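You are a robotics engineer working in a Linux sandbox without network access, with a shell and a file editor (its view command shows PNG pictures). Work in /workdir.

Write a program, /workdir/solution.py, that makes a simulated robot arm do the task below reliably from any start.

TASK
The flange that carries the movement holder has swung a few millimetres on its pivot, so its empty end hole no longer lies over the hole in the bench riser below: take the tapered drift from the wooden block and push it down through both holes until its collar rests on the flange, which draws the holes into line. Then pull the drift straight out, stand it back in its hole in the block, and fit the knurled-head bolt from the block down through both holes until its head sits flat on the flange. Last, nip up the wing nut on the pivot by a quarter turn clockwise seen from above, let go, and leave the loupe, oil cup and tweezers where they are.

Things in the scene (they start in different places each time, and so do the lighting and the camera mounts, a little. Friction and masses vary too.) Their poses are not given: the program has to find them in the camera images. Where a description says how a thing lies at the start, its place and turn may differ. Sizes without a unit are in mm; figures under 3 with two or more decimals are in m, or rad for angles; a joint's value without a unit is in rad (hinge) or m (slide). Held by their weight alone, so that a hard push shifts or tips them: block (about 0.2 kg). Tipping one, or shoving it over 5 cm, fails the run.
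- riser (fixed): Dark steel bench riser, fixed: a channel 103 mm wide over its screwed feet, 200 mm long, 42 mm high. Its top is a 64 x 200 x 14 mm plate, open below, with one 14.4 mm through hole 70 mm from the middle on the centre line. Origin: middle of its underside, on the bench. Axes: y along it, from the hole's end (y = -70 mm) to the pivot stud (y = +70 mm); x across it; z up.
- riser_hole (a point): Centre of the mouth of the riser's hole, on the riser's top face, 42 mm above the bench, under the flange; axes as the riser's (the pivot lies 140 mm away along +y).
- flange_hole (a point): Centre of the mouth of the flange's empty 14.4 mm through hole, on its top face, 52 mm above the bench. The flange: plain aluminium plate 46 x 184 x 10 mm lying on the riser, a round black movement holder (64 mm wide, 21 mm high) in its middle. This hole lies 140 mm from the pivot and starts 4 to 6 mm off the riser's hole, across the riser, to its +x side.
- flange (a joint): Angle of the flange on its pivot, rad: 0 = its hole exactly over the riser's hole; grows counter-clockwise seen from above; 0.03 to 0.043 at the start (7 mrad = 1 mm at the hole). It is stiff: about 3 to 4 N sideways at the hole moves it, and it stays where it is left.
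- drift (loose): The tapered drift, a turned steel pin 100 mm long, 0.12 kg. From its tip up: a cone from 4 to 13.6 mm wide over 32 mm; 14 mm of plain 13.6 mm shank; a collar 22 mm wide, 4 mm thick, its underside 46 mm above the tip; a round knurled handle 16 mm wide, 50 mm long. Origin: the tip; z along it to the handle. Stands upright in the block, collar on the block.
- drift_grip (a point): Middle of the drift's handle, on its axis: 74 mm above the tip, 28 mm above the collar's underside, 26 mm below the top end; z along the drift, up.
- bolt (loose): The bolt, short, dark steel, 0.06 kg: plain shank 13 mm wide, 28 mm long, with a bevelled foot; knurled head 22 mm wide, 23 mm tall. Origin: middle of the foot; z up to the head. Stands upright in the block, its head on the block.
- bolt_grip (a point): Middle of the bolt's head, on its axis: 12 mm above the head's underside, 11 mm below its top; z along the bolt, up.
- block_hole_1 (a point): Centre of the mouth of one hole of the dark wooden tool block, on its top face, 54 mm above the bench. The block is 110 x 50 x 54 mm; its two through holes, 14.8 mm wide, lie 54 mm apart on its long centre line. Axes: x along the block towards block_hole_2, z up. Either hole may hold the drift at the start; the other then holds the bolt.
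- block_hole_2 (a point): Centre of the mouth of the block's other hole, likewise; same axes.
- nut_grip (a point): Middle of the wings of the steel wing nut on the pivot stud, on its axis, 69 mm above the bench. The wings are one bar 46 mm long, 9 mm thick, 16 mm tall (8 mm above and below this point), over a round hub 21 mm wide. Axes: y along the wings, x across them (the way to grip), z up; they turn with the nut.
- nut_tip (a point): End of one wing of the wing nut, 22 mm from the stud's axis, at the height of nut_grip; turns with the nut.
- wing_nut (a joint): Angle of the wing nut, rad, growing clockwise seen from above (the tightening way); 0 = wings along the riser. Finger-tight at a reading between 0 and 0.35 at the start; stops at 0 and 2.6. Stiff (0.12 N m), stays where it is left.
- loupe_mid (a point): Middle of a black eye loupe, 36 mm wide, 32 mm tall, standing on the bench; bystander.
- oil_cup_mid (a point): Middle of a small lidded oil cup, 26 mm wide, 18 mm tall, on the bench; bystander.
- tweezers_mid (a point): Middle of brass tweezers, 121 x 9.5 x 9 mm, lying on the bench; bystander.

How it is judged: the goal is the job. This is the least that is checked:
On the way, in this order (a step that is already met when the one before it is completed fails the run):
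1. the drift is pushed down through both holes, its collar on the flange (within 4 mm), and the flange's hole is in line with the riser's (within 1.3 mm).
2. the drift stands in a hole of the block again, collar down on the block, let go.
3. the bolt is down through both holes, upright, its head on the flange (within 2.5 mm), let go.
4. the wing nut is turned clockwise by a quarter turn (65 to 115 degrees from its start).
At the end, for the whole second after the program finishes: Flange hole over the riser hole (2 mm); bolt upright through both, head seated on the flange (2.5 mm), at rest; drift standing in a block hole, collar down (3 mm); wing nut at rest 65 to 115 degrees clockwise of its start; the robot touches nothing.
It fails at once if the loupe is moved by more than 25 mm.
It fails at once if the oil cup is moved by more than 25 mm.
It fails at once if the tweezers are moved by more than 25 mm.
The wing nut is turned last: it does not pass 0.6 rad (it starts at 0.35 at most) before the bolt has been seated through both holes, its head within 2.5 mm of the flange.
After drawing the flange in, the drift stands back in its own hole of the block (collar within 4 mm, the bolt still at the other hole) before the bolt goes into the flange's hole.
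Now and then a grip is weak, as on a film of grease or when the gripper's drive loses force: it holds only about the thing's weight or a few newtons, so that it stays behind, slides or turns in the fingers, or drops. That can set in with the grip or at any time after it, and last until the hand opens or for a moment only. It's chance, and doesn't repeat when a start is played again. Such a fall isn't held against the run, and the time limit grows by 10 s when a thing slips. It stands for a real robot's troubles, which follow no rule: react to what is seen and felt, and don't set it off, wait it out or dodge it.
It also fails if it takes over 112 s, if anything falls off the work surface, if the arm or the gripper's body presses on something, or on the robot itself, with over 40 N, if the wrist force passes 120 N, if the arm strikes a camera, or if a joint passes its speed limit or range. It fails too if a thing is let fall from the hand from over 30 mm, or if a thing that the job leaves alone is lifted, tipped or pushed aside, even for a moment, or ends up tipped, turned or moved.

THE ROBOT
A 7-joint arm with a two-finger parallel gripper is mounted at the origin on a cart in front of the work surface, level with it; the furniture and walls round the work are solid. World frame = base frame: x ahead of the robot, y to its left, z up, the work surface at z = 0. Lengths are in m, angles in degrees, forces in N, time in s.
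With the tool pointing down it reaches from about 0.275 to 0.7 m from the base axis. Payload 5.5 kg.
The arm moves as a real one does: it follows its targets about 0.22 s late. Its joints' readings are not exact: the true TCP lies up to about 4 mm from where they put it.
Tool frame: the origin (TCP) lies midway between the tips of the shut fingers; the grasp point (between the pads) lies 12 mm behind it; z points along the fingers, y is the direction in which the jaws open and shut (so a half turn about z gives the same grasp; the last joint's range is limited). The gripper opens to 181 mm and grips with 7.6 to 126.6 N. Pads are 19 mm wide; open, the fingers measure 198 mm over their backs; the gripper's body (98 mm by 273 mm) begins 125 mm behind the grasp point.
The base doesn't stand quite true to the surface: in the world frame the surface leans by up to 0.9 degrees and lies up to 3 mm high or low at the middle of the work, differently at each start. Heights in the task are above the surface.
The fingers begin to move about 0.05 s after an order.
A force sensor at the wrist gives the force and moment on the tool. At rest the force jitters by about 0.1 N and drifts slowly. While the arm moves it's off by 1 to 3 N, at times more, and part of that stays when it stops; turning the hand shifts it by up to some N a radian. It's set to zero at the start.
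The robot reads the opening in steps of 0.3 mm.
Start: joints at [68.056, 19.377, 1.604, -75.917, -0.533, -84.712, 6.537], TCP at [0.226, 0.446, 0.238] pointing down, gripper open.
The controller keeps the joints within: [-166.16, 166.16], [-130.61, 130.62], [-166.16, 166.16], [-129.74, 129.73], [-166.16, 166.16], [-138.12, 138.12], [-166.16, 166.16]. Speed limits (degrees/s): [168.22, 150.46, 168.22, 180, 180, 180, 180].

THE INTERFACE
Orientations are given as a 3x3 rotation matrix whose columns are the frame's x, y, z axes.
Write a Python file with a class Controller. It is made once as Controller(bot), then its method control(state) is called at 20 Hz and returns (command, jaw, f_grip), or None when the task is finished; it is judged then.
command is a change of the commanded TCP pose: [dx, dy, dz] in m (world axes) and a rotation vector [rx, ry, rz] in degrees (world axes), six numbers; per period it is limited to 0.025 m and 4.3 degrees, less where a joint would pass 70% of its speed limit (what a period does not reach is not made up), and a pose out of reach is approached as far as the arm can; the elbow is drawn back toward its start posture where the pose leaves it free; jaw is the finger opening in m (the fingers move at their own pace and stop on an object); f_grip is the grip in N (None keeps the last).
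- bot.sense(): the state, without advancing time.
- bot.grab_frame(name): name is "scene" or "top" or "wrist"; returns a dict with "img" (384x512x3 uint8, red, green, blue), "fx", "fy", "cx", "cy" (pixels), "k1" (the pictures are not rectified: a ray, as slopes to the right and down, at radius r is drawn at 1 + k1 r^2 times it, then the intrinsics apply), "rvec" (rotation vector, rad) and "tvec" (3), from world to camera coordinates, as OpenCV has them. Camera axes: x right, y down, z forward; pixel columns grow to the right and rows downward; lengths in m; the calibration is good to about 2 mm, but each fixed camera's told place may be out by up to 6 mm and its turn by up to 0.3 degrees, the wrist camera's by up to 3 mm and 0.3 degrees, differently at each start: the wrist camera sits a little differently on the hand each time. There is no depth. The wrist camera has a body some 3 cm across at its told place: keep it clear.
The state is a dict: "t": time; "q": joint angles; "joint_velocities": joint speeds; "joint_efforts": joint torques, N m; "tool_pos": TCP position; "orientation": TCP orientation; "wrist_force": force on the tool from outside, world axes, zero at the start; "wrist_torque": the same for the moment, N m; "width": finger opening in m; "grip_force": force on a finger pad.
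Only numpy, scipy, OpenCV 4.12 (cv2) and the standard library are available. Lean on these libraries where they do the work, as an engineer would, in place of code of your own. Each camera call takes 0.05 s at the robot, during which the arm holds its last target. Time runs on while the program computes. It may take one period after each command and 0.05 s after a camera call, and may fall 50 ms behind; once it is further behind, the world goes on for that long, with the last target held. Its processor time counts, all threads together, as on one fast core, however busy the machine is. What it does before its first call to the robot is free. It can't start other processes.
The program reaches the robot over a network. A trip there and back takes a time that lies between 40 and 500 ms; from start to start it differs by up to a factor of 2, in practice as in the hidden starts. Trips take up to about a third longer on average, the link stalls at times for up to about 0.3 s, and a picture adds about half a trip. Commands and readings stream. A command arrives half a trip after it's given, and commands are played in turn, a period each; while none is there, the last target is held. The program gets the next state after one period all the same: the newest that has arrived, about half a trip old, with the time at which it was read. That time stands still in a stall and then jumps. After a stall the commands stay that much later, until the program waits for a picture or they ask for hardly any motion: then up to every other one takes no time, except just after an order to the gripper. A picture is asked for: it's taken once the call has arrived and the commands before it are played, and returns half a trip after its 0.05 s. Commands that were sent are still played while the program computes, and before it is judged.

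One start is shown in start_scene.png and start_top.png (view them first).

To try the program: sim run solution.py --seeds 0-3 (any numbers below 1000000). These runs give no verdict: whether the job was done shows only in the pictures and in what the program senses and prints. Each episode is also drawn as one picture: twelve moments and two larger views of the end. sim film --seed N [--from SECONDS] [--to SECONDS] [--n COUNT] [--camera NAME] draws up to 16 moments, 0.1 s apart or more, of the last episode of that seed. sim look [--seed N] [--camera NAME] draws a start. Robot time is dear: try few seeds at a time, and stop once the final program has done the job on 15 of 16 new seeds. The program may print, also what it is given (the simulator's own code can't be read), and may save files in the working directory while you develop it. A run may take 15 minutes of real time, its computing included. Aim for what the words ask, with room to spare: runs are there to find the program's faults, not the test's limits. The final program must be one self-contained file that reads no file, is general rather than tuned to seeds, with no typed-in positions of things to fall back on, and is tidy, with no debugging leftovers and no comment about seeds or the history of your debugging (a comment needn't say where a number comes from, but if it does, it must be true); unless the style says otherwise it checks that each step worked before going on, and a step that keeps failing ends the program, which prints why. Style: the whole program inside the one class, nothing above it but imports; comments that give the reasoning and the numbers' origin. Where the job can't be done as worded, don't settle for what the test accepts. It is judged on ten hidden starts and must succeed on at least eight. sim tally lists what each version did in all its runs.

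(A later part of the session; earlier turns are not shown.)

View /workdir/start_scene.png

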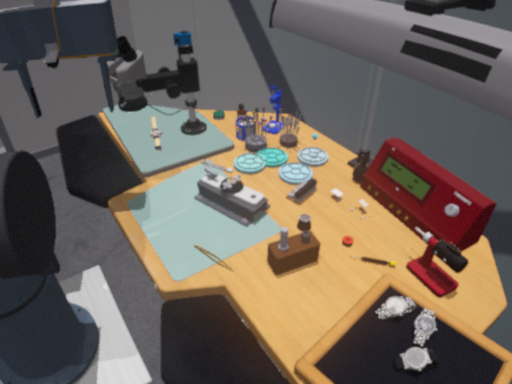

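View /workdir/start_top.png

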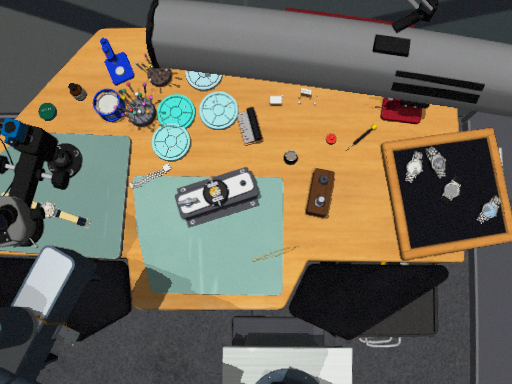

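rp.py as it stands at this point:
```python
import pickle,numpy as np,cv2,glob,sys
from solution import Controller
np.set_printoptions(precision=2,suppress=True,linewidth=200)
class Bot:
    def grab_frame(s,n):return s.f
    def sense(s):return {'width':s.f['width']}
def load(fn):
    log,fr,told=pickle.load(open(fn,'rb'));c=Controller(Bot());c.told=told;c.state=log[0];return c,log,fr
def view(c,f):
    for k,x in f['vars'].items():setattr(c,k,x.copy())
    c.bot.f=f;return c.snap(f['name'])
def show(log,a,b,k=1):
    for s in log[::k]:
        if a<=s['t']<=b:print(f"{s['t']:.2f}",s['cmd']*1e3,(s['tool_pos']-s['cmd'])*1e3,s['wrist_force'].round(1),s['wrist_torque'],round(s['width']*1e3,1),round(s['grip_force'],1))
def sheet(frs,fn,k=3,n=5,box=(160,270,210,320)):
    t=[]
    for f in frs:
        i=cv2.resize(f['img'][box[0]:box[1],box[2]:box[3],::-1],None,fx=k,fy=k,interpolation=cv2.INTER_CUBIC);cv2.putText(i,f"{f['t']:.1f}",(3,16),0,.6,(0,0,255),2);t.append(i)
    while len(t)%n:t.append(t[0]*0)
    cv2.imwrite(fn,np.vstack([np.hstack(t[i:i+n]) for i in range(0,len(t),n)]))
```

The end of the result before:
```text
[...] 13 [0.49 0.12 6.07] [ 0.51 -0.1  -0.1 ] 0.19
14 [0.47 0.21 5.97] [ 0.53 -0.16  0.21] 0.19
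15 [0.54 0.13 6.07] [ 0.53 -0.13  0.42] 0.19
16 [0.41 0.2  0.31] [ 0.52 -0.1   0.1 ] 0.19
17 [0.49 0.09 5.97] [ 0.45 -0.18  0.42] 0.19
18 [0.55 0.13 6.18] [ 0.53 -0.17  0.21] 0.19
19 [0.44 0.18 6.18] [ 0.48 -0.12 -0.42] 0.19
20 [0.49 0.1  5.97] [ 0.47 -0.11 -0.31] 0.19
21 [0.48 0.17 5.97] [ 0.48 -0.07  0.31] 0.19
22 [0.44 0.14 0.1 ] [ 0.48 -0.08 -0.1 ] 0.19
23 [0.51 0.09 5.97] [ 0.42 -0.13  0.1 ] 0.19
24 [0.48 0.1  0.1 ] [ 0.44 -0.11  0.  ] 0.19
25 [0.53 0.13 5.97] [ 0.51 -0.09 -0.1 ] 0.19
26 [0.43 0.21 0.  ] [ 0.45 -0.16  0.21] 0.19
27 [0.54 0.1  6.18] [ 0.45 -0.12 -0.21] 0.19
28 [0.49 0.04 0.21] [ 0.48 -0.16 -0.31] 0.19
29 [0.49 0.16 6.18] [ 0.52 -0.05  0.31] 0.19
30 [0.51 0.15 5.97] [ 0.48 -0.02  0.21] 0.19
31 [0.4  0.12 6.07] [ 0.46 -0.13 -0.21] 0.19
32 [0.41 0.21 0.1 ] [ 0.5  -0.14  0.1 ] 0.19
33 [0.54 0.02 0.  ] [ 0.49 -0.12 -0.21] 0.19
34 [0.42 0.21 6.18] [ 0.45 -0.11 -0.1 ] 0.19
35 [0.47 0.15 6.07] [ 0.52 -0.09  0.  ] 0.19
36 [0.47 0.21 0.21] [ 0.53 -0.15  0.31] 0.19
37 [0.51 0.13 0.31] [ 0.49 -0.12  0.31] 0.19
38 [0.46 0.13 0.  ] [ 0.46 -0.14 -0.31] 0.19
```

```bash
cd /workdir; cat solution.py devtail.py > dev.py; sim run dev.py --seeds 1,20
```

```text
seed 1: ran (66.46 s, 0.92 s of it while the program computed)
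  peaks (forces smoothed over 0.04 s; joint_speed as a share of its limit): {'wrist_N': 34.18, 'joint_speed': 0.31}
  printed:
    /workdir/d/r_219201790.pkl
      8.8 s  mount [0.5 2.1 0.4 0.4 1.4 3.3] riser [447.7 175.4  50.4 363.4   0.8  14.2   0.6  -2.6  -5.7  35. ] block [ 5.2550e+02 -1.6530e+02  4.9500e+01  2.7624e+03  4.2000e+00 -1.2200e+01
     -1.0000e-01 -3.8000e+00 -1.2300e+01 -1.0000e-01 -0.0000e+00 -2.0000e-01
      0.0000e+00] [np.float64(0.56), np.float64(0.99)]
     14.3 s  drift held [ 0.13  0.26 12.41] width 0.015264
     24.2 s  drift at [ 0.43  0.26 -1.59]
     26.3 s  swing -1.83
     34.0 s  drift at [ 0.51  0.16 -0.2 ] width 0.015264
     40.0 s  bolt held [-0.2   0.14  4.18] width 0.020034
     48.8 s  mouth [ 1.27  0.81 26.66] [-0.1  0.2  0.1]
     51.7 s  bolt at [ 0.42  0.29 -1.59] width 0.020034
     59.8 s  nut width 0.016536
seed 20: ran (61.23 s, 0.96 s of it while the program computed)
  peaks (forces smoothed over 0.04 s; joint_speed as a share of its limit): {'wrist_N': 32.94, 'joint_speed': 0.29}
  printed:
    /workdir/d/r_219201655.pkl
      8.8 s  mount [-0.3  0.3  1.4  0.1  0.1  0.9] riser [ 4.519e+02  6.450e+01  4.970e+01  2.370e+01 -3.800e+00 -2.200e+00
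      7.000e-01  4.000e-01 -6.700e+00  3.410e+01] block [ 4.957e+02 -9.360e+01  5.280e+01 -4.040e+01  2.070e+01 -8.000e-01
     -6.600e+00 -1.900e+00 -1.190e+01 -1.000e-01 -7.000e-01 -1.000e-01
     -6.000e-01] [np.float64(0.97), np.float64(0.6)]
     13.2 s  drift held [-0.05  0.26 11.31] width 0.015264
     22.1 s  drift at [ 0.39  0.31 -1.14]
     24.3 s  swing -2.25
     31.1 s  drift at [ 0.45  0.18 -0.12] width 0.015264
     37.0 s  bolt held [-0.13  0.17  4.37] width 0.020034
     44.6 s  mouth [ 1.29  0.55 26.69] [ 0.5 -0.1  0.7]
     47.4 s  bolt at [ 0.56  0.31 -0.79] width 0.020034
     54.6 s  nut width 0.016536
seed 1 drawn, picture: /workdir/pics/film_5_1.png
seed 20 drawn, picture: /workdir/pics/film_5_20.png
2 run
```

View /workdir/pics/film_5_1.png

```bash
cd /workdir; python3 -c "
from rp import *
a=[]
for fn in ('d/r_219201790.pkl','d/r_219201655.pkl'):
  c,log,fr=load(fn);a+=fr[5:]
sheet(a,'m.png',k=3,n=6,box=(170,275,215,310))
show(log,11,48,3)
"
```

View /workdir/m.png

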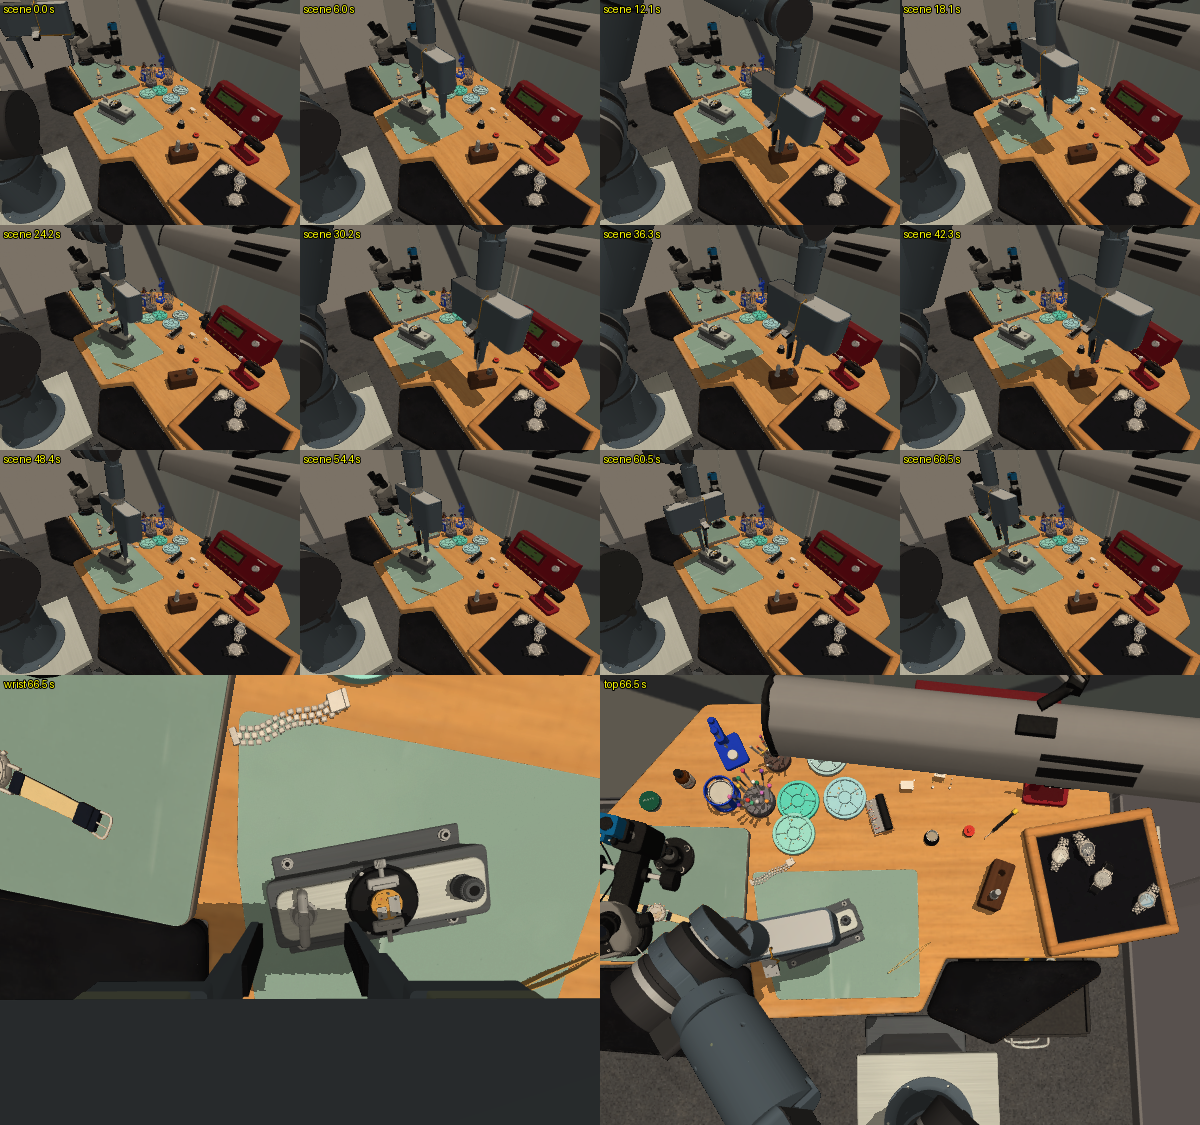

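```text
11.05 [522.62 -95.38 103.81] [-0.18  0.28 23.59] [ 0.4 -0.1  0.1] [-0.   -0.01  0.01] 32.1 0.0
11.19 [522.62 -95.38  88.97] [ 0.29  0.32 38.25] [-0.8 -0.2  0.1] [0.01 0.14 0.01] 32.1 0.0
11.35 [522.62 -95.38  75.61] [ 3.41  0.05 48.  ] [ 0.6 -0.1  1. ] [0.   0.   0.01] 32.1 0.0
11.49 [522.62 -95.38  66.73] [ 1.92  0.12 45.97] [ 1.  -0.4  0.4] [0.01 0.01 0.01] 32.1 0.0
11.63 [522.62 -95.38  64.78] [ 0.74  0.11 33.18] [ 0.8 -0.2 -0.1] [0.   0.   0.02] 32.1 0.0
11.80 [522.62 -95.38  64.78] [ 0.06 -0.01 17.21] [0.6 0.4 0.1] [-0.01  0.    0.01] 32.1 0.0
11.94 [522.62 -95.38  64.78] [-0.16  0.03  7.21] [ 0.5  0.1 -0.5] [ 0.   -0.    0.02] 32.1 0.0
12.10 [522.62 -95.38  64.78] [-0.1   0.34  1.96] [ 0.6 -0.2 -0.1] [-0.01  0.    0.01] 32.1 0.0
12.25 [522.62 -95.38  64.78] [0.32 0.7  0.95] [0.9 0.1 0.1] [ 0.04 -0.    0.01] 32.1 0.0
12.39 [522.62 -95.38  64.78] [0.25 0.36 0.52] [ 0.6 -0.2 -0.1] [0.   0.   0.01] 32.1 0.0
12.54 [522.62 -95.38  64.78] [0.07 0.31 0.16] [ 0.4 -0.4  0.1] [ 0.01 -0.    0.02] 32.1 0.0
12.70 [522.62 -95.38  64.78] [-0.1   0.3  -0.17] [ 0.6 -0.2  0.1] [-0.   -0.    0.01] 32.1 0.0
12.82 [522.62 -95.38  64.78] [-0.2  0.3 -0.4] [ 0.4 -0.1 -0. ] [ 0.   -0.    0.01] 31.2 0.0
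13.00 [522.62 -95.38  64.78] [-0.24  0.29 -0.61] [-0.7  0.6  6.7] [0.32 0.32 0.02] 15.3 30.0
13.15 [522.62 -95.38  64.78] [-0.1   0.27 -0.68] [-2.1  1.2 10.4] [0.51 0.76 0.02] 15.3 30.0
13.75 [522.62 -95.38  68.48] [-0.08  0.25 -4.44] [ 0.2  1.4 15.4] [0.55 0.05 0.01] 15.3 30.0
13.88 [522.62 -95.38  78.1 ] [ -0.08   0.26 -14.06] [ 0.3  1.3 15.3] [0.55 0.04 0.01] 15.3 30.0
14.05 [522.62 -95.38  91.41] [ -0.04   0.27 -27.28] [-0.6  1.1  8.2] [0.45 0.37 0.01] 15.3 30.0
14.18 [522.62 -95.38 106.2 ] [ -0.2    0.33 -40.91] [ 1.5 -0.4 -1.7] [-0.01 -0.12  0.02] 15.3 30.0
14.32 [522.62 -95.38 120.26] [ -4.68   0.65 -49.46] [-0.   0.1 -2.1] [-0.   -0.02  0.01] 15.3 30.0
14.47 [522.62 -95.38 131.36] [ -1.53   0.31 -46.52] [ 0.7 -0.  -0.8] [0.01 0.18 0.01] 15.3 30.0
14.65 [522.62 -95.38 137.27] [ -0.05   0.29 -35.53] [ 0.6 -0.5 -1.2] [ 0.   -0.01  0.01] 15.3 30.0
14.79 [522.62 -95.38 137.71] [  0.35   0.27 -22.55] [ 0.9 -0.5 -1.2] [ 0.01 -0.    0.02] 15.3 30.0
14.95 [522.62 -95.38 137.71] [  0.53   0.25 -10.03] [ 0.6 -0.3 -0.6] [0.   0.   0.02] 15.3 30.0
15.07 [522.62 -95.38 137.71] [ 0.59  0.23 -3.89] [ 0.8 -0.3 -0.3] [-0.    0.    0.01] 15.3 30.0
15.68 [518.08 -84.68 137.71] [  4.65 -10.43   0.33] [ 0.7 -0.3 -1.3] [-0.01 -0.    0.01] 15.3 30.0
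15.82 [506.58 -57.62 137.71] [ 16.16 -37.52   0.38] [ 0.6 -0.1 -1.2] [-0.   -0.01  0.01] 15.3 30.0
15.97 [491.34 -21.73 137.71] [ 31.48 -73.4    0.63] [ 0.5 -0.2 -1.3] [-0.   -0.    0.02] 15.3 30.0
16.12 [475.57  15.4  137.71] [  45.55 -103.4     2.5 ] [ 1.3 -1.6 -1.2] [-0.18 -0.09  0.01] 15.3 30.0
16.27 [462.47  46.25 137.71] [  47.95 -108.75    1.05] [ 0.7 -0.4 -0.9] [-0.07  0.    0.01] 15.3 30.0
16.43 [455.25  63.24 137.71] [ 42.38 -92.2    1.86] [ 1.5 -1.1 -1.3] [-0.03 -0.01  0.01] 15.3 30.0
16.54 [454.71  64.53 137.71] [ 31.23 -65.61   2.28] [ 0.9 -0.2 -0.9] [0.03 0.   0.02] 15.3 30.0
16.73 [454.71  64.53 137.71] [ 13.43 -25.6    2.78] [ 0.   1.4 -0.9] [0.11 0.06 0.01] 15.3 30.0
16.85 [454.71  64.53 137.71] [ 6.21 -9.82  2.91] [ 0.1  0.6 -1.2] [0.13 0.07 0.02] 15.3 30.0
17.00 [454.71  64.53 137.19] [ 2.27 -1.43  2.25] [ 0.8  0.2 -1.4] [0.05 0.03 0.01] 15.3 30.0
17.60 [454.71  64.53 130.64] [ 0.52 -0.16  8.38] [ 0.8 -0.2 -1.1] [-0.    0.    0.01] 15.3 30.0
17.75 [454.71  64.53 119.87] [ 0.42  0.1  19.13] [ 0.7 -0.2 -1.2] [-0.01 -0.    0.01] 15.3 30.0
17.90 [454.71  64.53 109.1 ] [ 0.91  0.37 29.49] [ 0.5 -0.2 -1.2] [-0.01  0.04  0.01] 15.3 30.0
18.05 [454.71  64.53 102.55] [ 0.99  0.42 31.32] [ 0.4 -0.4 -0.4] [-0.01  0.01  0.01] 15.3 30.0
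18.20 [454.62  64.52 101.5 ] [ 0.46  0.28 23.02] [ 0.4 -0.1 -1. ] [-0.01  0.01  0.02] 15.3 30.0
18.35 [454.19  64.51  99.06] [ 0.5   0.23 14.91] [ 0.7 -0.  -1.4] [-0.   -0.    0.01] 15.3 30.0
18.50 [453.53  64.5   95.34] [ 0.84  0.16 10.71] [ 0.5 -0.4 -1.3] [-0.01 -0.    0.02] 15.3 30.0
18.64 [452.79  64.48  91.11] [ 1.89  0.26 11.95] [ 0.4  0.  -1.3] [-0.01 -0.    0.01] 15.3 30.0
18.77 [452.09  64.46  87.13] [ 2.79  0.39 14.2 ] [ 0.5 -0.3 -1. ] [-0.01 -0.01  0.02] 15.3 30.0
18.95 [451.57  64.45  84.18] [ 2.58  0.36 13.31] [ 1.  -0.1 -1.2] [-0.   -0.01  0.02] 15.3 30.0
19.09 [451.37  64.45  83.02] [ 1.98  0.31 10.56] [ 0.6 -0.2 -0.9] [-0.    0.    0.02] 15.3 30.0
19.25 [451.37  64.45  81.81] [1.61 0.32 7.6 ] [ 3.3 -0.2 -1. ] [ 0.02 -0.72  0.01] 15.3 30.0
19.38 [451.37  64.45  78.7 ] [1.3  0.31 7.84] [ 3.7 -0.2  0.2] [-0.01 -1.09  0.01] 15.3 30.0
19.56 [451.37  64.45  74.52] [0.48 0.25 9.66] [ 3.9 -0.2  0.3] [-0.03 -1.03  0.01] 15.3 30.0
19.69 [451.37  64.45  70.06] [ 0.49  0.29 13.08] [ 4.  -0.2  0.3] [-0.06 -1.03  0.01] 15.3 30.0
19.85 [451.37  64.45  66.15] [ 0.45  0.28 14.51] [ 4.1 -0.4  0.3] [-0.09 -1.04  0.01] 15.3 30.0
20.00 [451.37  64.45  63.58] [ 0.27  0.26 13.31] [ 4.1 -0.3  0.1] [-0.08 -1.03  0.01] 15.3 30.0
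20.16 [451.37  64.45  62.87] [0.13 0.22 9.47] [ 3.8 -0.5 -0.8] [-0.15 -1.01  0.01] 15.3 30.0
20.30 [451.37  64.45  62.42] [0.03 0.19 6.05] [ 3.8 -0.4 -0.3] [-0.14 -0.99  0.01] 15.3 30.0
20.46 [451.37  64.45  61.97] [0.01 0.19 3.27] [ 3.7 -0.3 -0.3] [-0.15 -0.98  0.01] 15.3 30.0
20.59 [451.37  64.45  61.52] [0.03 0.22 2.38] [ 3.6 -0.6 -0.7] [-0.16 -0.89  0.02] 15.3 30.0
20.75 [451.37  64.45  61.07] [0.08 0.25 2.16] [ 2.8 -0.7 -0.7] [-0.18 -0.72  0.01] 15.3 30.0
20.87 [451.37  64.45  60.62] [0.09 0.25 2.2 ] [ 2.6 -0.9 -0.7] [-0.18 -0.68  0.02] 15.3 30.0
21.02 [451.37  64.45  60.17] [0.11 0.26 2.11] [ 2.9 -0.8 -0.7] [-0.16 -0.63  0.01] 15.3 30.0
21.21 [451.37  64.45  59.72] [0.12 0.26 1.98] [ 2.6 -0.7 -0.6] [-0.15 -0.6   0.02] 15.3 30.0
21.33 [451.37  64.45  59.27] [0.13 0.26 2.06] [ 2.6 -0.5 -0.5] [-0.15 -0.58  0.01] 15.3 30.0
21.50 [451.37  64.45  58.82] [0.14 0.25 2.  ] [ 2.4 -0.5 -0.7] [-0.13 -0.57  0.01] 15.3 30.0
21.63 [451.37  64.45  58.37] [0.15 0.25 2.06] [ 2.2 -0.6 -0.2] [-0.11 -0.55  0.01] 15.3 30.0
21.80 [451.37  64.45  60.02] [0.27 0.28 0.16] [ 0.9  0.3 11. ] [ 0.06 -0.07  0.  ] 15.3 30.0
21.95 [451.37  64.45  60.02] [0.36 0.28 0.  ] [-1.   1.  19.8] [0.2  0.37 0.01] 15.3 30.0
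22.06 [451.37  64.45  60.02] [ 0.41  0.3  -0.1 ] [-2.2  1.5 26.5] [0.3  0.73 0.01] 15.3 30.0
22.65 [451.37  64.45  63.36] [ 0.25  0.26 -3.36] [ 2.9  2.2 21.6] [ 0.55 -0.73  0.02] 15.3 30.0
22.81 [451.37  64.45  72.16] [  0.25   0.28 -12.16] [ 3.1  2.2 21.5] [ 0.55 -0.77  0.02] 15.3 30.0
22.95 [451.37  64.45  84.61] [  0.24   0.27 -24.6 ] [ 3.3  2.5 21.3] [ 0.59 -0.83  0.02] 15.3 30.0
23.08 [451.37  64.45  98.87] [ -0.61   0.11 -38.82] [ 8.2  4.6 19.8] [ 1.31 -2.25 -0.  ] 15.3 30.0
23.25 [451.37  64.45 113.13] [ -2.84  -0.07 -49.59] [13.   2.2 -3.6] [ 0.8  -3.78  0.03] 15.3 30.0
23.40 [451.37  64.45 125.57] [ -4.32   0.03 -52.21] [ 5.9  0.6 -2.1] [ 0.22 -1.72  0.01] 15.3 30.0
23.54 [451.37  64.45 134.37] [ -5.37   0.48 -48.24] [ 0.8 -0.3 -1.4] [-0.02 -0.19  0.02] 15.3 30.0
23.58 [451.37  64.45 137.71] [ -4.97   0.84 -46.91] [ 0.2 -0.3 -1.3] [-0.02  0.01  0.01] 15.3 30.0
23.86 [451.37  64.45 137.71] [ -0.36   0.34 -17.59] [ 0.9 -0.5 -0.6] [-0.    0.01  0.01] 15.3 30.0
24.00 [451.37  64.45 137.71] [  0.24   0.04 -10.52] [ 0.7 -0.4 -1.4] [ 0.   -0.03  0.02] 15.3 30.0
24.15 [451.37  64.45 137.71] [-0.68 -0.54 -6.2 ] [ 0.9 -0.2 -1.5] [-0.    0.01  0.02] 15.3 30.0
24.27 [451.94  63.17 137.71] [-0.57  1.3  -2.  ] [ 1.1 -0.2 -0.9] [ 0.   -0.01  0.02] 15.3 30.0
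24.93 [459.51  46.18 137.71] [-8.06 18.46  0.25] [ 0.7 -0.3 -1.4] [ 0.   -0.01  0.01] 15.3 30.0
25.09 [473.24  15.35 137.71] [-21.77  49.3    0.26] [ 0.4 -0.1 -1.2] [-0.01  0.    0.01] 15.3 30.0
25.24 [489.78 -21.77 137.71] [-37.3   84.91   0.86] [-0.2  0.5 -1.4] [0.1  0.05 0.01] 15.3 30.0
25.36 [505.75 -57.63 137.71] [-48.16 113.22   3.38] [ 0.2  0.9 -1. ] [0.13 0.07 0.01] 15.3 30.0
25.49 [517.8  -84.69 137.71] [-50.23 121.07   4.06] [ 0.5  1.  -0.3] [0.09 0.05 0.01] 15.3 30.0
25.68 [522.57 -95.38 137.71] [-36.06  89.22   3.69] [ 0.2  0.3 -1.5] [0.05 0.01 0.02] 15.3 30.0
25.83 [522.57 -95.38 137.71] [-20.99  51.11   3.85] [ 1.5 -0.2 -1.1] [-0.02 -0.03  0.02] 15.3 30.0
25.94 [522.57 -95.38 137.71] [-11.93  26.86   3.72] [ 1.  -0.8 -0.4] [-0.13 -0.02  0.01] 15.3 30.0
26.14 [522.57 -95.38 137.71] [-1.93  3.92  2.14] [ 1.1 -1.2 -1.5] [-0.12 -0.04  0.01] 15.3 30.0
26.73 [522.57 -95.38 137.42] [0.58 0.81 1.1 ] [ 0.8 -0.2 -1.2] [-0.   -0.    0.02] 15.3 30.0
26.85 [522.57 -95.38 135.98] [0.54 0.48 2.45] [ 0.7 -0.1 -1.2] [-0.01  0.    0.02] 15.3 30.0
26.96 [522.57 -95.38 133.46] [0.51 0.32 4.93] [ 0.4 -0.1 -1.2] [0.   0.   0.01] 15.3 30.0
27.14 [522.57 -95.38 130.01] [0.64 0.23 8.32] [ 0.8 -0.3 -1.2] [-0.   -0.    0.02] 15.3 30.0
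27.33 [522.57 -95.38 125.77] [ 0.95  0.28 12.42] [ 0.7 -0.2 -1.1] [-0.    0.    0.01] 15.3 30.0
27.48 [522.57 -95.38 120.89] [ 1.92  0.12 16.17] [ 0.7  0.  -0.6] [-0.01 -0.04  0.01] 15.3 30.0
27.63 [522.57 -95.38 115.52] [ 0.61  0.25 17.15] [ 0.6 -0.  -1.1] [0.   0.01 0.02] 15.3 30.0
27.77 [522.57 -95.38 109.8 ] [ 0.36  0.25 19.07] [ 0.4 -0.2 -1. ] [-0.   -0.    0.01] 15.3 30.0
27.93 [522.57 -95.38 103.89] [ 0.26  0.24 19.85] [ 0.7 -0.2 -1.2] [-0.   -0.    0.01] 15.3 30.0
28.08 [522.57 -95.38  97.93] [ 0.22  0.24 20.66] [ 0.7 -0.4 -0.9] [-0.01 -0.    0.01] 15.3 30.0
28.22 [522.57 -95.38  92.07] [ 0.2   0.25 21.6 ] [ 1.1 -0.2 -1.1] [-0.   -0.01  0.02] 15.3 30.0
28.38 [522.57 -95.38  86.45] [ 0.13  0.24 21.11] [ 0.5  0.1 -0.6] [0.   0.18 0.02] 15.3 30.0
28.52 [522.57 -95.38  81.23] [ 0.02  0.24 20.38] [-0.2 -0.1 -0.9] [0.   0.26 0.02] 15.3 30.0
28.64 [522.57 -95.38  76.55] [ 0.12  0.25 20.5 ] [ 0.1  0.2 -0.6] [0.01 0.26 0.02] 15.3 30.0
28.83 [522.57 -95.38  72.55] [ 0.14  0.26 17.16] [-0.5  0.1 -0.9] [0.01 0.26 0.02] 15.3 30.0
28.98 [522.57 -95.38  69.39] [ 0.16  0.25 14.93] [-0.2 -0.2 -0.6] [0.01 0.25 0.01] 15.3 30.0
29.12 [522.57 -95.38  67.21] [ 0.16  0.25 12.44] [-0.3 -0.  -0.5] [0.02 0.25 0.01] 15.3 30.0
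29.28 [522.57 -95.38  66.17] [0.17 0.28 8.91] [-0.1  0.  -1. ] [0.05 0.22 0.01] 15.3 30.0
29.38 [522.57 -95.38  65.79] [0.17 0.28 7.02] [-0.1  0.1 -1. ] [0.05 0.22 0.01] 15.3 30.0
29.57 [522.57 -95.38  65.34] [0.16 0.29 3.66] [ 0.1 -0.1 -1.2] [0.09 0.2  0.01] 15.3 30.0
29.73 [522.57 -95.38  64.89] [0.13 0.28 2.49] [ 0.   0.2 -0.8] [0.09 0.18 0.02] 15.3 30.0
29.85 [522.57 -95.38  64.44] [0.22 0.24 2.48] [ 0.2 -0.  -0.7] [0.09 0.18 0.02] 15.3 30.0
29.99 [522.57 -95.38  63.99] [0.24 0.25 2.44] [ 0.  -0.1 -0.8] [0.09 0.18 0.02] 15.3 30.0
30.13 [522.57 -95.38  63.54] [0.24 0.25 2.4 ] [ 0.1  0.2 -0.8] [0.09 0.16 0.01] 15.3 30.0
30.32 [522.57 -95.38  63.09] [0.23 0.24 2.24] [ 0.3  0.2 -1.1] [0.09 0.13 0.01] 15.3 30.0
30.48 [522.57 -95.38  62.64] [0.21 0.25 2.2 ] [ 0.3  0.  -1.3] [0.07 0.11 0.01] 15.3 30.0
30.62 [522.57 -95.38  62.19] [0.2  0.24 2.25] [ 0.1  0.3 -0.5] [0.1  0.1  0.02] 15.3 30.0
30.77 [522.57 -95.38  64.13] [0.29 0.23 0.1 ] [-0.9  1.   7. ] [0.4  0.44 0.01] 15.3 30.0
30.90 [522.57 -95.38  64.13] [ 0.36  0.21 -0.  ] [-1.9  1.6 13.5] [0.63 0.76 0.03] 15.3 30.0
31.08 [522.57 -95.38  64.13] [ 0.45  0.18 -0.15] [-3.6  2.6 22.4] [0.97 1.24 0.04] 15.3 30.0
31.23 [522.57 -95.38  64.13] [ 0.49  0.16 -0.19] [-4.4  3.1 24.7] [1.1  1.5  0.05] 15.3 30.0
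31.38 [522.57 -95.38  64.13] [ 0.62  0.12 -0.22] [-2.3  1.4 18.2] [0.59 0.63 0.04] 15.6 10.4
31.53 [522.57 -95.38  68.4 ] [ 0.65  0.23 -4.62] [ 0.5 -0.4  0.3] [ 0.   -0.    0.01] 29.9 0.0
31.66 [522.57 -95.38  85.8 ] [  0.68   0.31 -22.07] [ 0.7 -0.2 -0.1] [0.01 0.   0.02] 31.2 0.0
31.83 [522.57 -95.38 106.8 ] [  0.74   0.03 -43.04] [ 0.7 -0.2  0. ] [ 0.   -0.    0.02] 31.2 0.0
31.98 [522.57 -95.38 120.6 ] [ -3.42   0.58 -56.43] [ 1.1  0.4 -0.9] [-0.   -0.05  0.01] 31.2 0.0
32.11 [517.87 -95.18 121.82] [ -0.87   0.41 -47.57] [ 0.3  0.3 -1. ] [-0.    0.02  0.01] 31.2 0.0
32.27 [499.26 -94.4  122.17] [ 22.7   -0.75 -24.45] [1.3 0.  0.2] [ 0.   -0.03  0.02] 31.2 0.0
32.42 [478.47 -93.52 122.55] [44.72 -1.66 -8.18] [0.3 0.  1.4] [ 0.   -0.02  0.02] 31.2 0.0
32.58 [468.62 -93.1  122.74] [53.98 -1.97 -1.32] [ 2.6 -0.1  1. ] [ 0.   -0.19  0.01] 31.2 0.0
32.73 [468.62 -93.1  122.74] [36.8  -2.61 -0.15] [ 0.   0.1 -0.4] [-0.04 -0.03  0.02] 31.2 0.0
32.87 [468.62 -93.1  122.74] [19.49 -2.91  1.45] [ 0.2 -0.2 -0.1] [-0.01  0.04  0.02] 31.2 0.0
33.02 [468.62 -93.1  122.74] [ 6.27 -1.6   2.64] [ 0.1 -0.1  0.2] [0.01 0.08 0.02] 31.2 0.0
33.16 [469.03 -93.2  122.74] [ 1.96 -0.59  1.59] [ 0.2 -0.1  0.2] [0.   0.02 0.01] 31.2 0.0
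33.84 [469.44 -93.3  122.74] [-0.6   0.44  0.47] [ 0.8 -0.4  0. ] [ 0.01 -0.    0.01] 31.2 0.0
33.99 [469.44 -93.3  122.74] [-0.63  0.45  0.46] [ 0.8 -0.4  0.2] [-0.    0.    0.01] 31.2 0.0
34.11 [469.44 -93.3  120.89] [-0.64  0.45  2.3 ] [ 0.7 -0.4  0.1] [0.   0.   0.02] 37.2 0.0
34.11 [469.44 -93.3  112.43] [-0.64  0.45 10.76] [ 0.7 -0.4  0.1] [0.   0.   0.02] 37.2 0.0
34.48 [469.44 -93.3   99.51] [-0.63  0.45 23.69] [ 0.8 -0.4 -0. ] [ 0.   -0.    0.02] 37.8 0.0
34.62 [469.44 -93.3   84.81] [-0.64  0.45 38.38] [ 0.7 -0.4  0.1] [-0.    0.    0.02] 37.8 0.0
34.77 [469.44 -93.3   71.  ] [-0.16  0.4  52.18] [ 0.2 -0.4  0.2] [-0.    0.06  0.01] 37.8 0.0
34.92 [469.44 -93.3   60.75] [ 4.25  0.3  59.2 ] [1.3 0.1 1. ] [ 0.04 -0.07  0.01] 37.8 0.0
35.08 [469.44 -93.3   56.74] [ 1.54 -0.34 49.99] [ 0.3 -0.4  0.2] [-0.02  0.03  0.01] 37.8 0.0
35.23 [469.44 -93.3   56.74] [ 0.58  0.04 34.75] [ 0.5 -0.6  0.5] [ 0.01 -0.    0.01] 37.8 0.0
35.30 [469.44 -93.3   56.74] [ 0.43  0.19 28.37] [ 0.6 -0.1  0.2] [ 0.01 -0.    0.02] 37.8 0.0
35.52 [469.44 -93.3   56.74] [-0.04  0.3  10.32] [ 0.3  0.2 -0.4] [ 0.   -0.    0.01] 37.8 0.0
35.67 [469.44 -93.3   56.74] [-0.23  0.31  2.96] [ 0.9  0.  -0.5] [ 0.01 -0.    0.02] 37.8 0.0
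35.83 [469.44 -93.3   56.74] [0.24 0.25 1.24] [ 0.6 -0.3  0.1] [ 0.   -0.    0.01] 37.8 0.0
35.96 [469.44 -93.3   56.74] [0.46 0.22 1.01] [ 0.6 -0.2  0.2] [-0.    0.01  0.02] 37.8 0.0
36.13 [469.44 -93.3   56.74] [0.35 0.26 0.69] [ 0.7 -0.3 -0.1] [0.   0.   0.02] 37.8 0.0
36.25 [469.44 -93.3   56.74] [0.23 0.25 0.53] [ 0.8 -0.1  0.1] [-0.   -0.    0.02] 37.8 0.0
36.42 [469.44 -93.3   56.74] [0.1  0.25 0.42] [ 0.5 -0.3 -0.1] [ 0.01 -0.    0.01] 37.8 0.0
36.58 [469.44 -93.3   56.74] [0.   0.26 0.37] [ 0.6 -0.1 -0.2] [ 0.   -0.    0.02] 37.8 0.0
36.73 [469.44 -93.3   56.74] [-0.06  0.28  0.32] [ 0.6 -0.4 -0. ] [ 0.01 -0.    0.02] 24.5 0.0
36.86 [469.44 -93.3   56.74] [-0.11  0.18  0.34] [ 1.  -0.1  2.3] [ 0.04 -0.12  0.01] 20.0 30.2
37.02 [469.44 -93.3   57.12] [-0.13  0.17 -0.01] [1.  0.  1.3] [ 0.05 -0.14  0.01] 20.0 30.2
37.55 [469.44 -93.3   62.3 ] [-0.31  0.2  -5.34] [ 3.  -0.4  9.9] [ 0.02 -0.69  0.01] 20.0 30.4
37.69 [469.44 -93.3   72.24] [ -0.33   0.2  -15.29] [ 3.1 -0.3  9.8] [ 0.04 -0.71  0.  ] 20.0 30.4
37.83 [469.44 -93.3   85.25] [ -0.32   0.19 -28.29] [ 3.1 -0.3  9.4] [ 0.03 -0.73  0.01] 20.0 30.4
37.98 [469.44 -93.3   99.67] [ -2.4    0.46 -42.58] [ 2.5 -0.1  0.3] [ 0.03 -0.5   0.02] 20.0 30.2
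38.14 [469.44 -93.3  113.8 ] [ -3.99   1.05 -48.48] [ 0.7  0.4 -0.7] [ 0.   -0.01  0.01] 20.0 30.2
38.27 [469.44 -93.3  125.98] [ -1.23   1.37 -46.96] [ 0.3 -0.2 -0.3] [-0.03  0.21  0.01] 20.0 30.2
38.44 [469.44 -93.3  134.52] [  0.18   1.3  -38.57] [ 1.  -0.1 -0.5] [-0.01 -0.01  0.01] 20.0 30.2
38.60 [469.44 -93.3  137.74] [ -0.     0.26 -27.33] [ 1.1 -0.3 -0.8] [ 0.   -0.    0.01] 20.0 30.2
38.73 [469.44 -93.3  137.74] [ -0.04  -0.16 -16.45] [ 0.  -0.2 -0.5] [-0.02  0.02  0.01] 20.0 30.2
38.89 [469.44 -93.3  137.74] [ 0.45  0.78 -6.51] [ 0.8 -0.3 -0.3] [ 0.02 -0.01  0.01] 20.0 30.2
39.05 [469.28 -91.89 137.74] [ 0.6  -0.97 -1.33] [ 0.4 -0.5 -0.4] [-0.   -0.    0.01] 20.0 30.2
39.61 [467.09 -73.42 137.74] [  2.47 -19.63   0.37] [ 0.5 -0.2 -0.6] [ 0.   -0.    0.01] 20.0 30.2
39.77 [463.18 -40.37 137.74] [  6.41 -52.68   0.41] [ 0.5 -0.1 -0.4] [ 0.   -0.    0.01] 20.0 30.2
39.92 [458.58  -1.49 137.74] [ 11.26 -91.36   0.84] [ 0.5 -1.  -1.2] [-0.11  0.03  0.01] 20.0 30.2
40.08 [454.32  34.48 137.74] [  15.67 -114.55    2.77] [ 0.6 -1.2 -0.2] [-0.14  0.01  0.01] 20.0 30.2
40.22 [451.44  58.78 137.74] [  14.63 -111.69    2.32] [ 0.5 -0.9  0. ] [-0.06 -0.    0.02] 20.0 30.2
40.38 [450.8   64.18 137.74] [ 11.57 -79.08   2.8 ] [ 0.3  0.1 -1.3] [-0.01 -0.    0.01] 20.0 30.2
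40.50 [450.8   64.18 137.74] [  8.15 -48.54   2.97] [ 0.7  0.7 -0.7] [0.06 0.   0.01] 20.0 30.2
40.67 [450.8   64.18 137.74] [  4.   -15.15   3.  ] [ 0.3  1.1 -0.2] [0.13 0.02 0.01] 20.0 30.2
40.82 [450.8   64.18 137.74] [ 2.08 -3.51  2.24] [ 0.5  0.2 -0.2] [0.06 0.01 0.01] 20.0 30.2
41.33 [450.8   64.18 136.37] [ 0.83 -0.58  3.35] [ 0.3 -0.5 -0.4] [-0.02  0.01  0.01] 20.0 30.2
41.52 [450.8   64.18 130.06] [ 0.39 -0.81  8.71] [ 0.7 -0.  -0.6] [ 0.01 -0.    0.01] 20.0 30.2
41.66 [450.8   64.18 120.32] [-0.01 -0.32 17.81] [ 0.6 -0.2 -0.6] [0.   0.01 0.01] 20.0 30.2
41.83 [450.8   64.18 109.  ] [ 1.46  0.32 28.09] [ 0.6 -0.2  0.2] [ 0.   -0.02  0.02] 20.0 30.2
41.94 [450.8   64.18  98.01] [ 1.27  0.36 34.96] [ 0.9 -0.4 -0.1] [0.   0.   0.01] 20.0 30.2
42.11 [450.8   64.18  89.2 ] [ 0.49  0.28 33.79] [ 0.7 -0.  -0.5] [-0.01  0.    0.01] 20.0 30.2
42.23 [450.8   64.18  84.45] [ 0.29  0.27 30.22] [ 0.6 -0.1 -0.5] [-0.01 -0.    0.01] 20.0 30.2
42.42 [450.8   64.18  84.1 ] [ 0.07  0.24 16.74] [ 0.8  0.1 -0.1] [-0.01 -0.    0.02] 20.0 30.2
42.56 [450.8   64.18  84.1 ] [-0.31  0.11  8.78] [ 0.5  0.1 -0.6] [-0.    0.02  0.02] 20.0 30.2
42.73 [450.8   64.18  84.1 ] [0.18 0.28 3.63] [ 0.6  0.1 -0.4] [-0.   -0.    0.02] 20.0 30.2
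42.87 [450.8   64.18  84.1 ] [0.1  0.22 1.35] [ 0.6 -0.4 -0.4] [-0.01 -0.    0.02] 20.0 30.2
43.02 [450.8   64.18  84.1 ] [0.25 0.27 0.77] [ 0.9 -0.3 -0.5] [-0.   -0.    0.01] 20.0 30.2
43.59 [450.8   64.18  83.88] [-0.95 -0.07  0.09] [ 0.6 -0.3 -0.5] [-0.01 -0.    0.02] 20.0 30.2
43.74 [450.8   64.18  82.94] [-1.03 -0.06  0.99] [ 0.8 -0.3 -0.4] [-0.01 -0.    0.01] 20.0 30.2
43.88 [450.8   64.18  81.6 ] [-1.05 -0.05  2.32] [ 0.5 -0.3 -0.6] [-0.01  0.    0.01] 20.0 30.2
44.02 [450.8   64.18  80.26] [-1.13 -0.07  3.68] [ 0.8 -0.3 -0.4] [-0.   -0.01  0.01] 20.0 30.2
44.20 [450.8   64.18  79.31] [-0.73 -0.01  3.83] [ 0.8 -0.4 -0.5] [-0.01 -0.    0.01] 20.0 30.2
44.36 [450.8   64.18  79.1 ] [-0.    0.21  3.11] [ 0.8 -0.4 -0.4] [-0.01 -0.01  0.02] 20.0 30.2
44.51 [450.8   64.18  79.1 ] [0.83 0.43 2.27] [ 0.6 -0.2 -0.2] [-0.    0.    0.01] 20.0 30.2
44.62 [450.8   64.18  78.89] [1.29 0.55 1.9 ] [ 0.7  0.1 -0.3] [-0.01  0.    0.01] 20.0 30.2
44.81 [450.8   64.18  76.2 ] [1.47 0.59 4.1 ] [ 0.3 -0.2 -0.2] [-0.01  0.06  0.01] 20.0 30.2
44.96 [450.8   64.18  71.37] [1.35 0.55 8.79] [ 0.4 -0.2 -0.3] [-0.02  0.04  0.01] 20.0 30.2
45.10 [450.8   64.18  65.69] [ 1.44  0.58 14.25] [-0.2 -0.5  0.3] [-0.07  0.22  0.01] 20.0 30.2
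45.26 [450.8   64.18  60.44] [ 1.08  0.42 17.46] [-2.9 -1.   3.7] [-0.24  1.04  0.01] 20.0 30.2
45.41 [450.8   64.18  56.89] [ 0.52  0.3  16.45] [-1.5 -1.4  0.1] [-0.26  0.67  0.02] 20.0 30.2
45.56 [450.8   64.18  55.95] [ 0.38  0.3  11.91] [-0.9 -1.1 -0.1] [-0.23  0.45  0.02] 20.0 30.2
45.67 [450.8   64.18  55.5 ] [0.33 0.22 8.69] [-0.2 -1.2  0.3] [-0.31  0.29  0.01] 20.0 30.2
45.83 [450.8   64.18  55.05] [0.29 0.23 4.55] [ 0.3 -1.   0.5] [-0.31  0.14  0.01] 20.0 30.2
45.98 [450.8   64.18  54.6 ] [0.26 0.24 2.69] [ 0.5 -1.3  0.2] [-0.31  0.05  0.01] 20.0 30.2
46.14 [450.8   64.18  54.15] [0.27 0.25 2.29] [ 0.  -1.3  0.7] [-0.35  0.13  0.02] 20.0 30.2
46.30 [450.8   64.18  53.7 ] [0.27 0.26 2.17] [ 0.  -1.1  0.6] [-0.36  0.12  0.01] 20.0 30.2
46.46 [450.8   64.18  53.25] [0.26 0.27 2.05] [ 0.2 -1.2  0.8] [-0.35  0.07  0.01] 20.0 30.2
46.61 [450.8   64.18  52.8 ] [0.26 0.27 2.03] [ 0.4 -1.3  0.6] [-0.35  0.02  0.01] 20.0 30.2
46.75 [450.8   64.18  52.35] [0.25 0.26 2.04] [ 0.5 -1.4  0.5] [-0.34 -0.02  0.01] 20.0 30.2
46.88 [450.8   64.18  51.9 ] [0.25 0.27 2.08] [ 0.6 -1.4  0.5] [-0.33 -0.05  0.01] 20.0 30.2
47.04 [450.8   64.18  53.47] [0.28 0.28 0.15] [-0.5 -0.6  8.6] [-0.18  0.25  0.  ] 20.0 30.3
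47.21 [450.8   64.18  53.47] [ 0.4   0.29 -0.02] [-2.  -0.1 17.1] [-0.09  0.69  0.  ] 20.0 30.4
47.35 [450.8   64.18  53.47] [ 0.56  0.31 -0.16] [-3.1  0.7 24.9] [0.04 0.91 0.02] 20.0 30.4
47.51 [450.8   64.18  53.47] [ 0.54  0.29 -0.13] [-0.9  0.9 22.8] [0.14 0.39 0.02] 20.0 30.4
47.61 [450.8   64.18  53.47] [ 0.52  0.29 -0.1 ] [-0.1  1.1 21.6] [0.19 0.09 0.02] 20.0 30.4
47.81 [450.8   64.18  54.47] [ 0.29  0.49 -1.17] [ 1.  -0.1  0.4] [ 0.01 -0.03  0.01] 34.0 0.0
47.92 [450.8   64.18  67.  ] [  0.26   0.35 -13.68] [ 0.4 -0.1  0.1] [-0.01  0.01  0.01] 35.9 0.0
```

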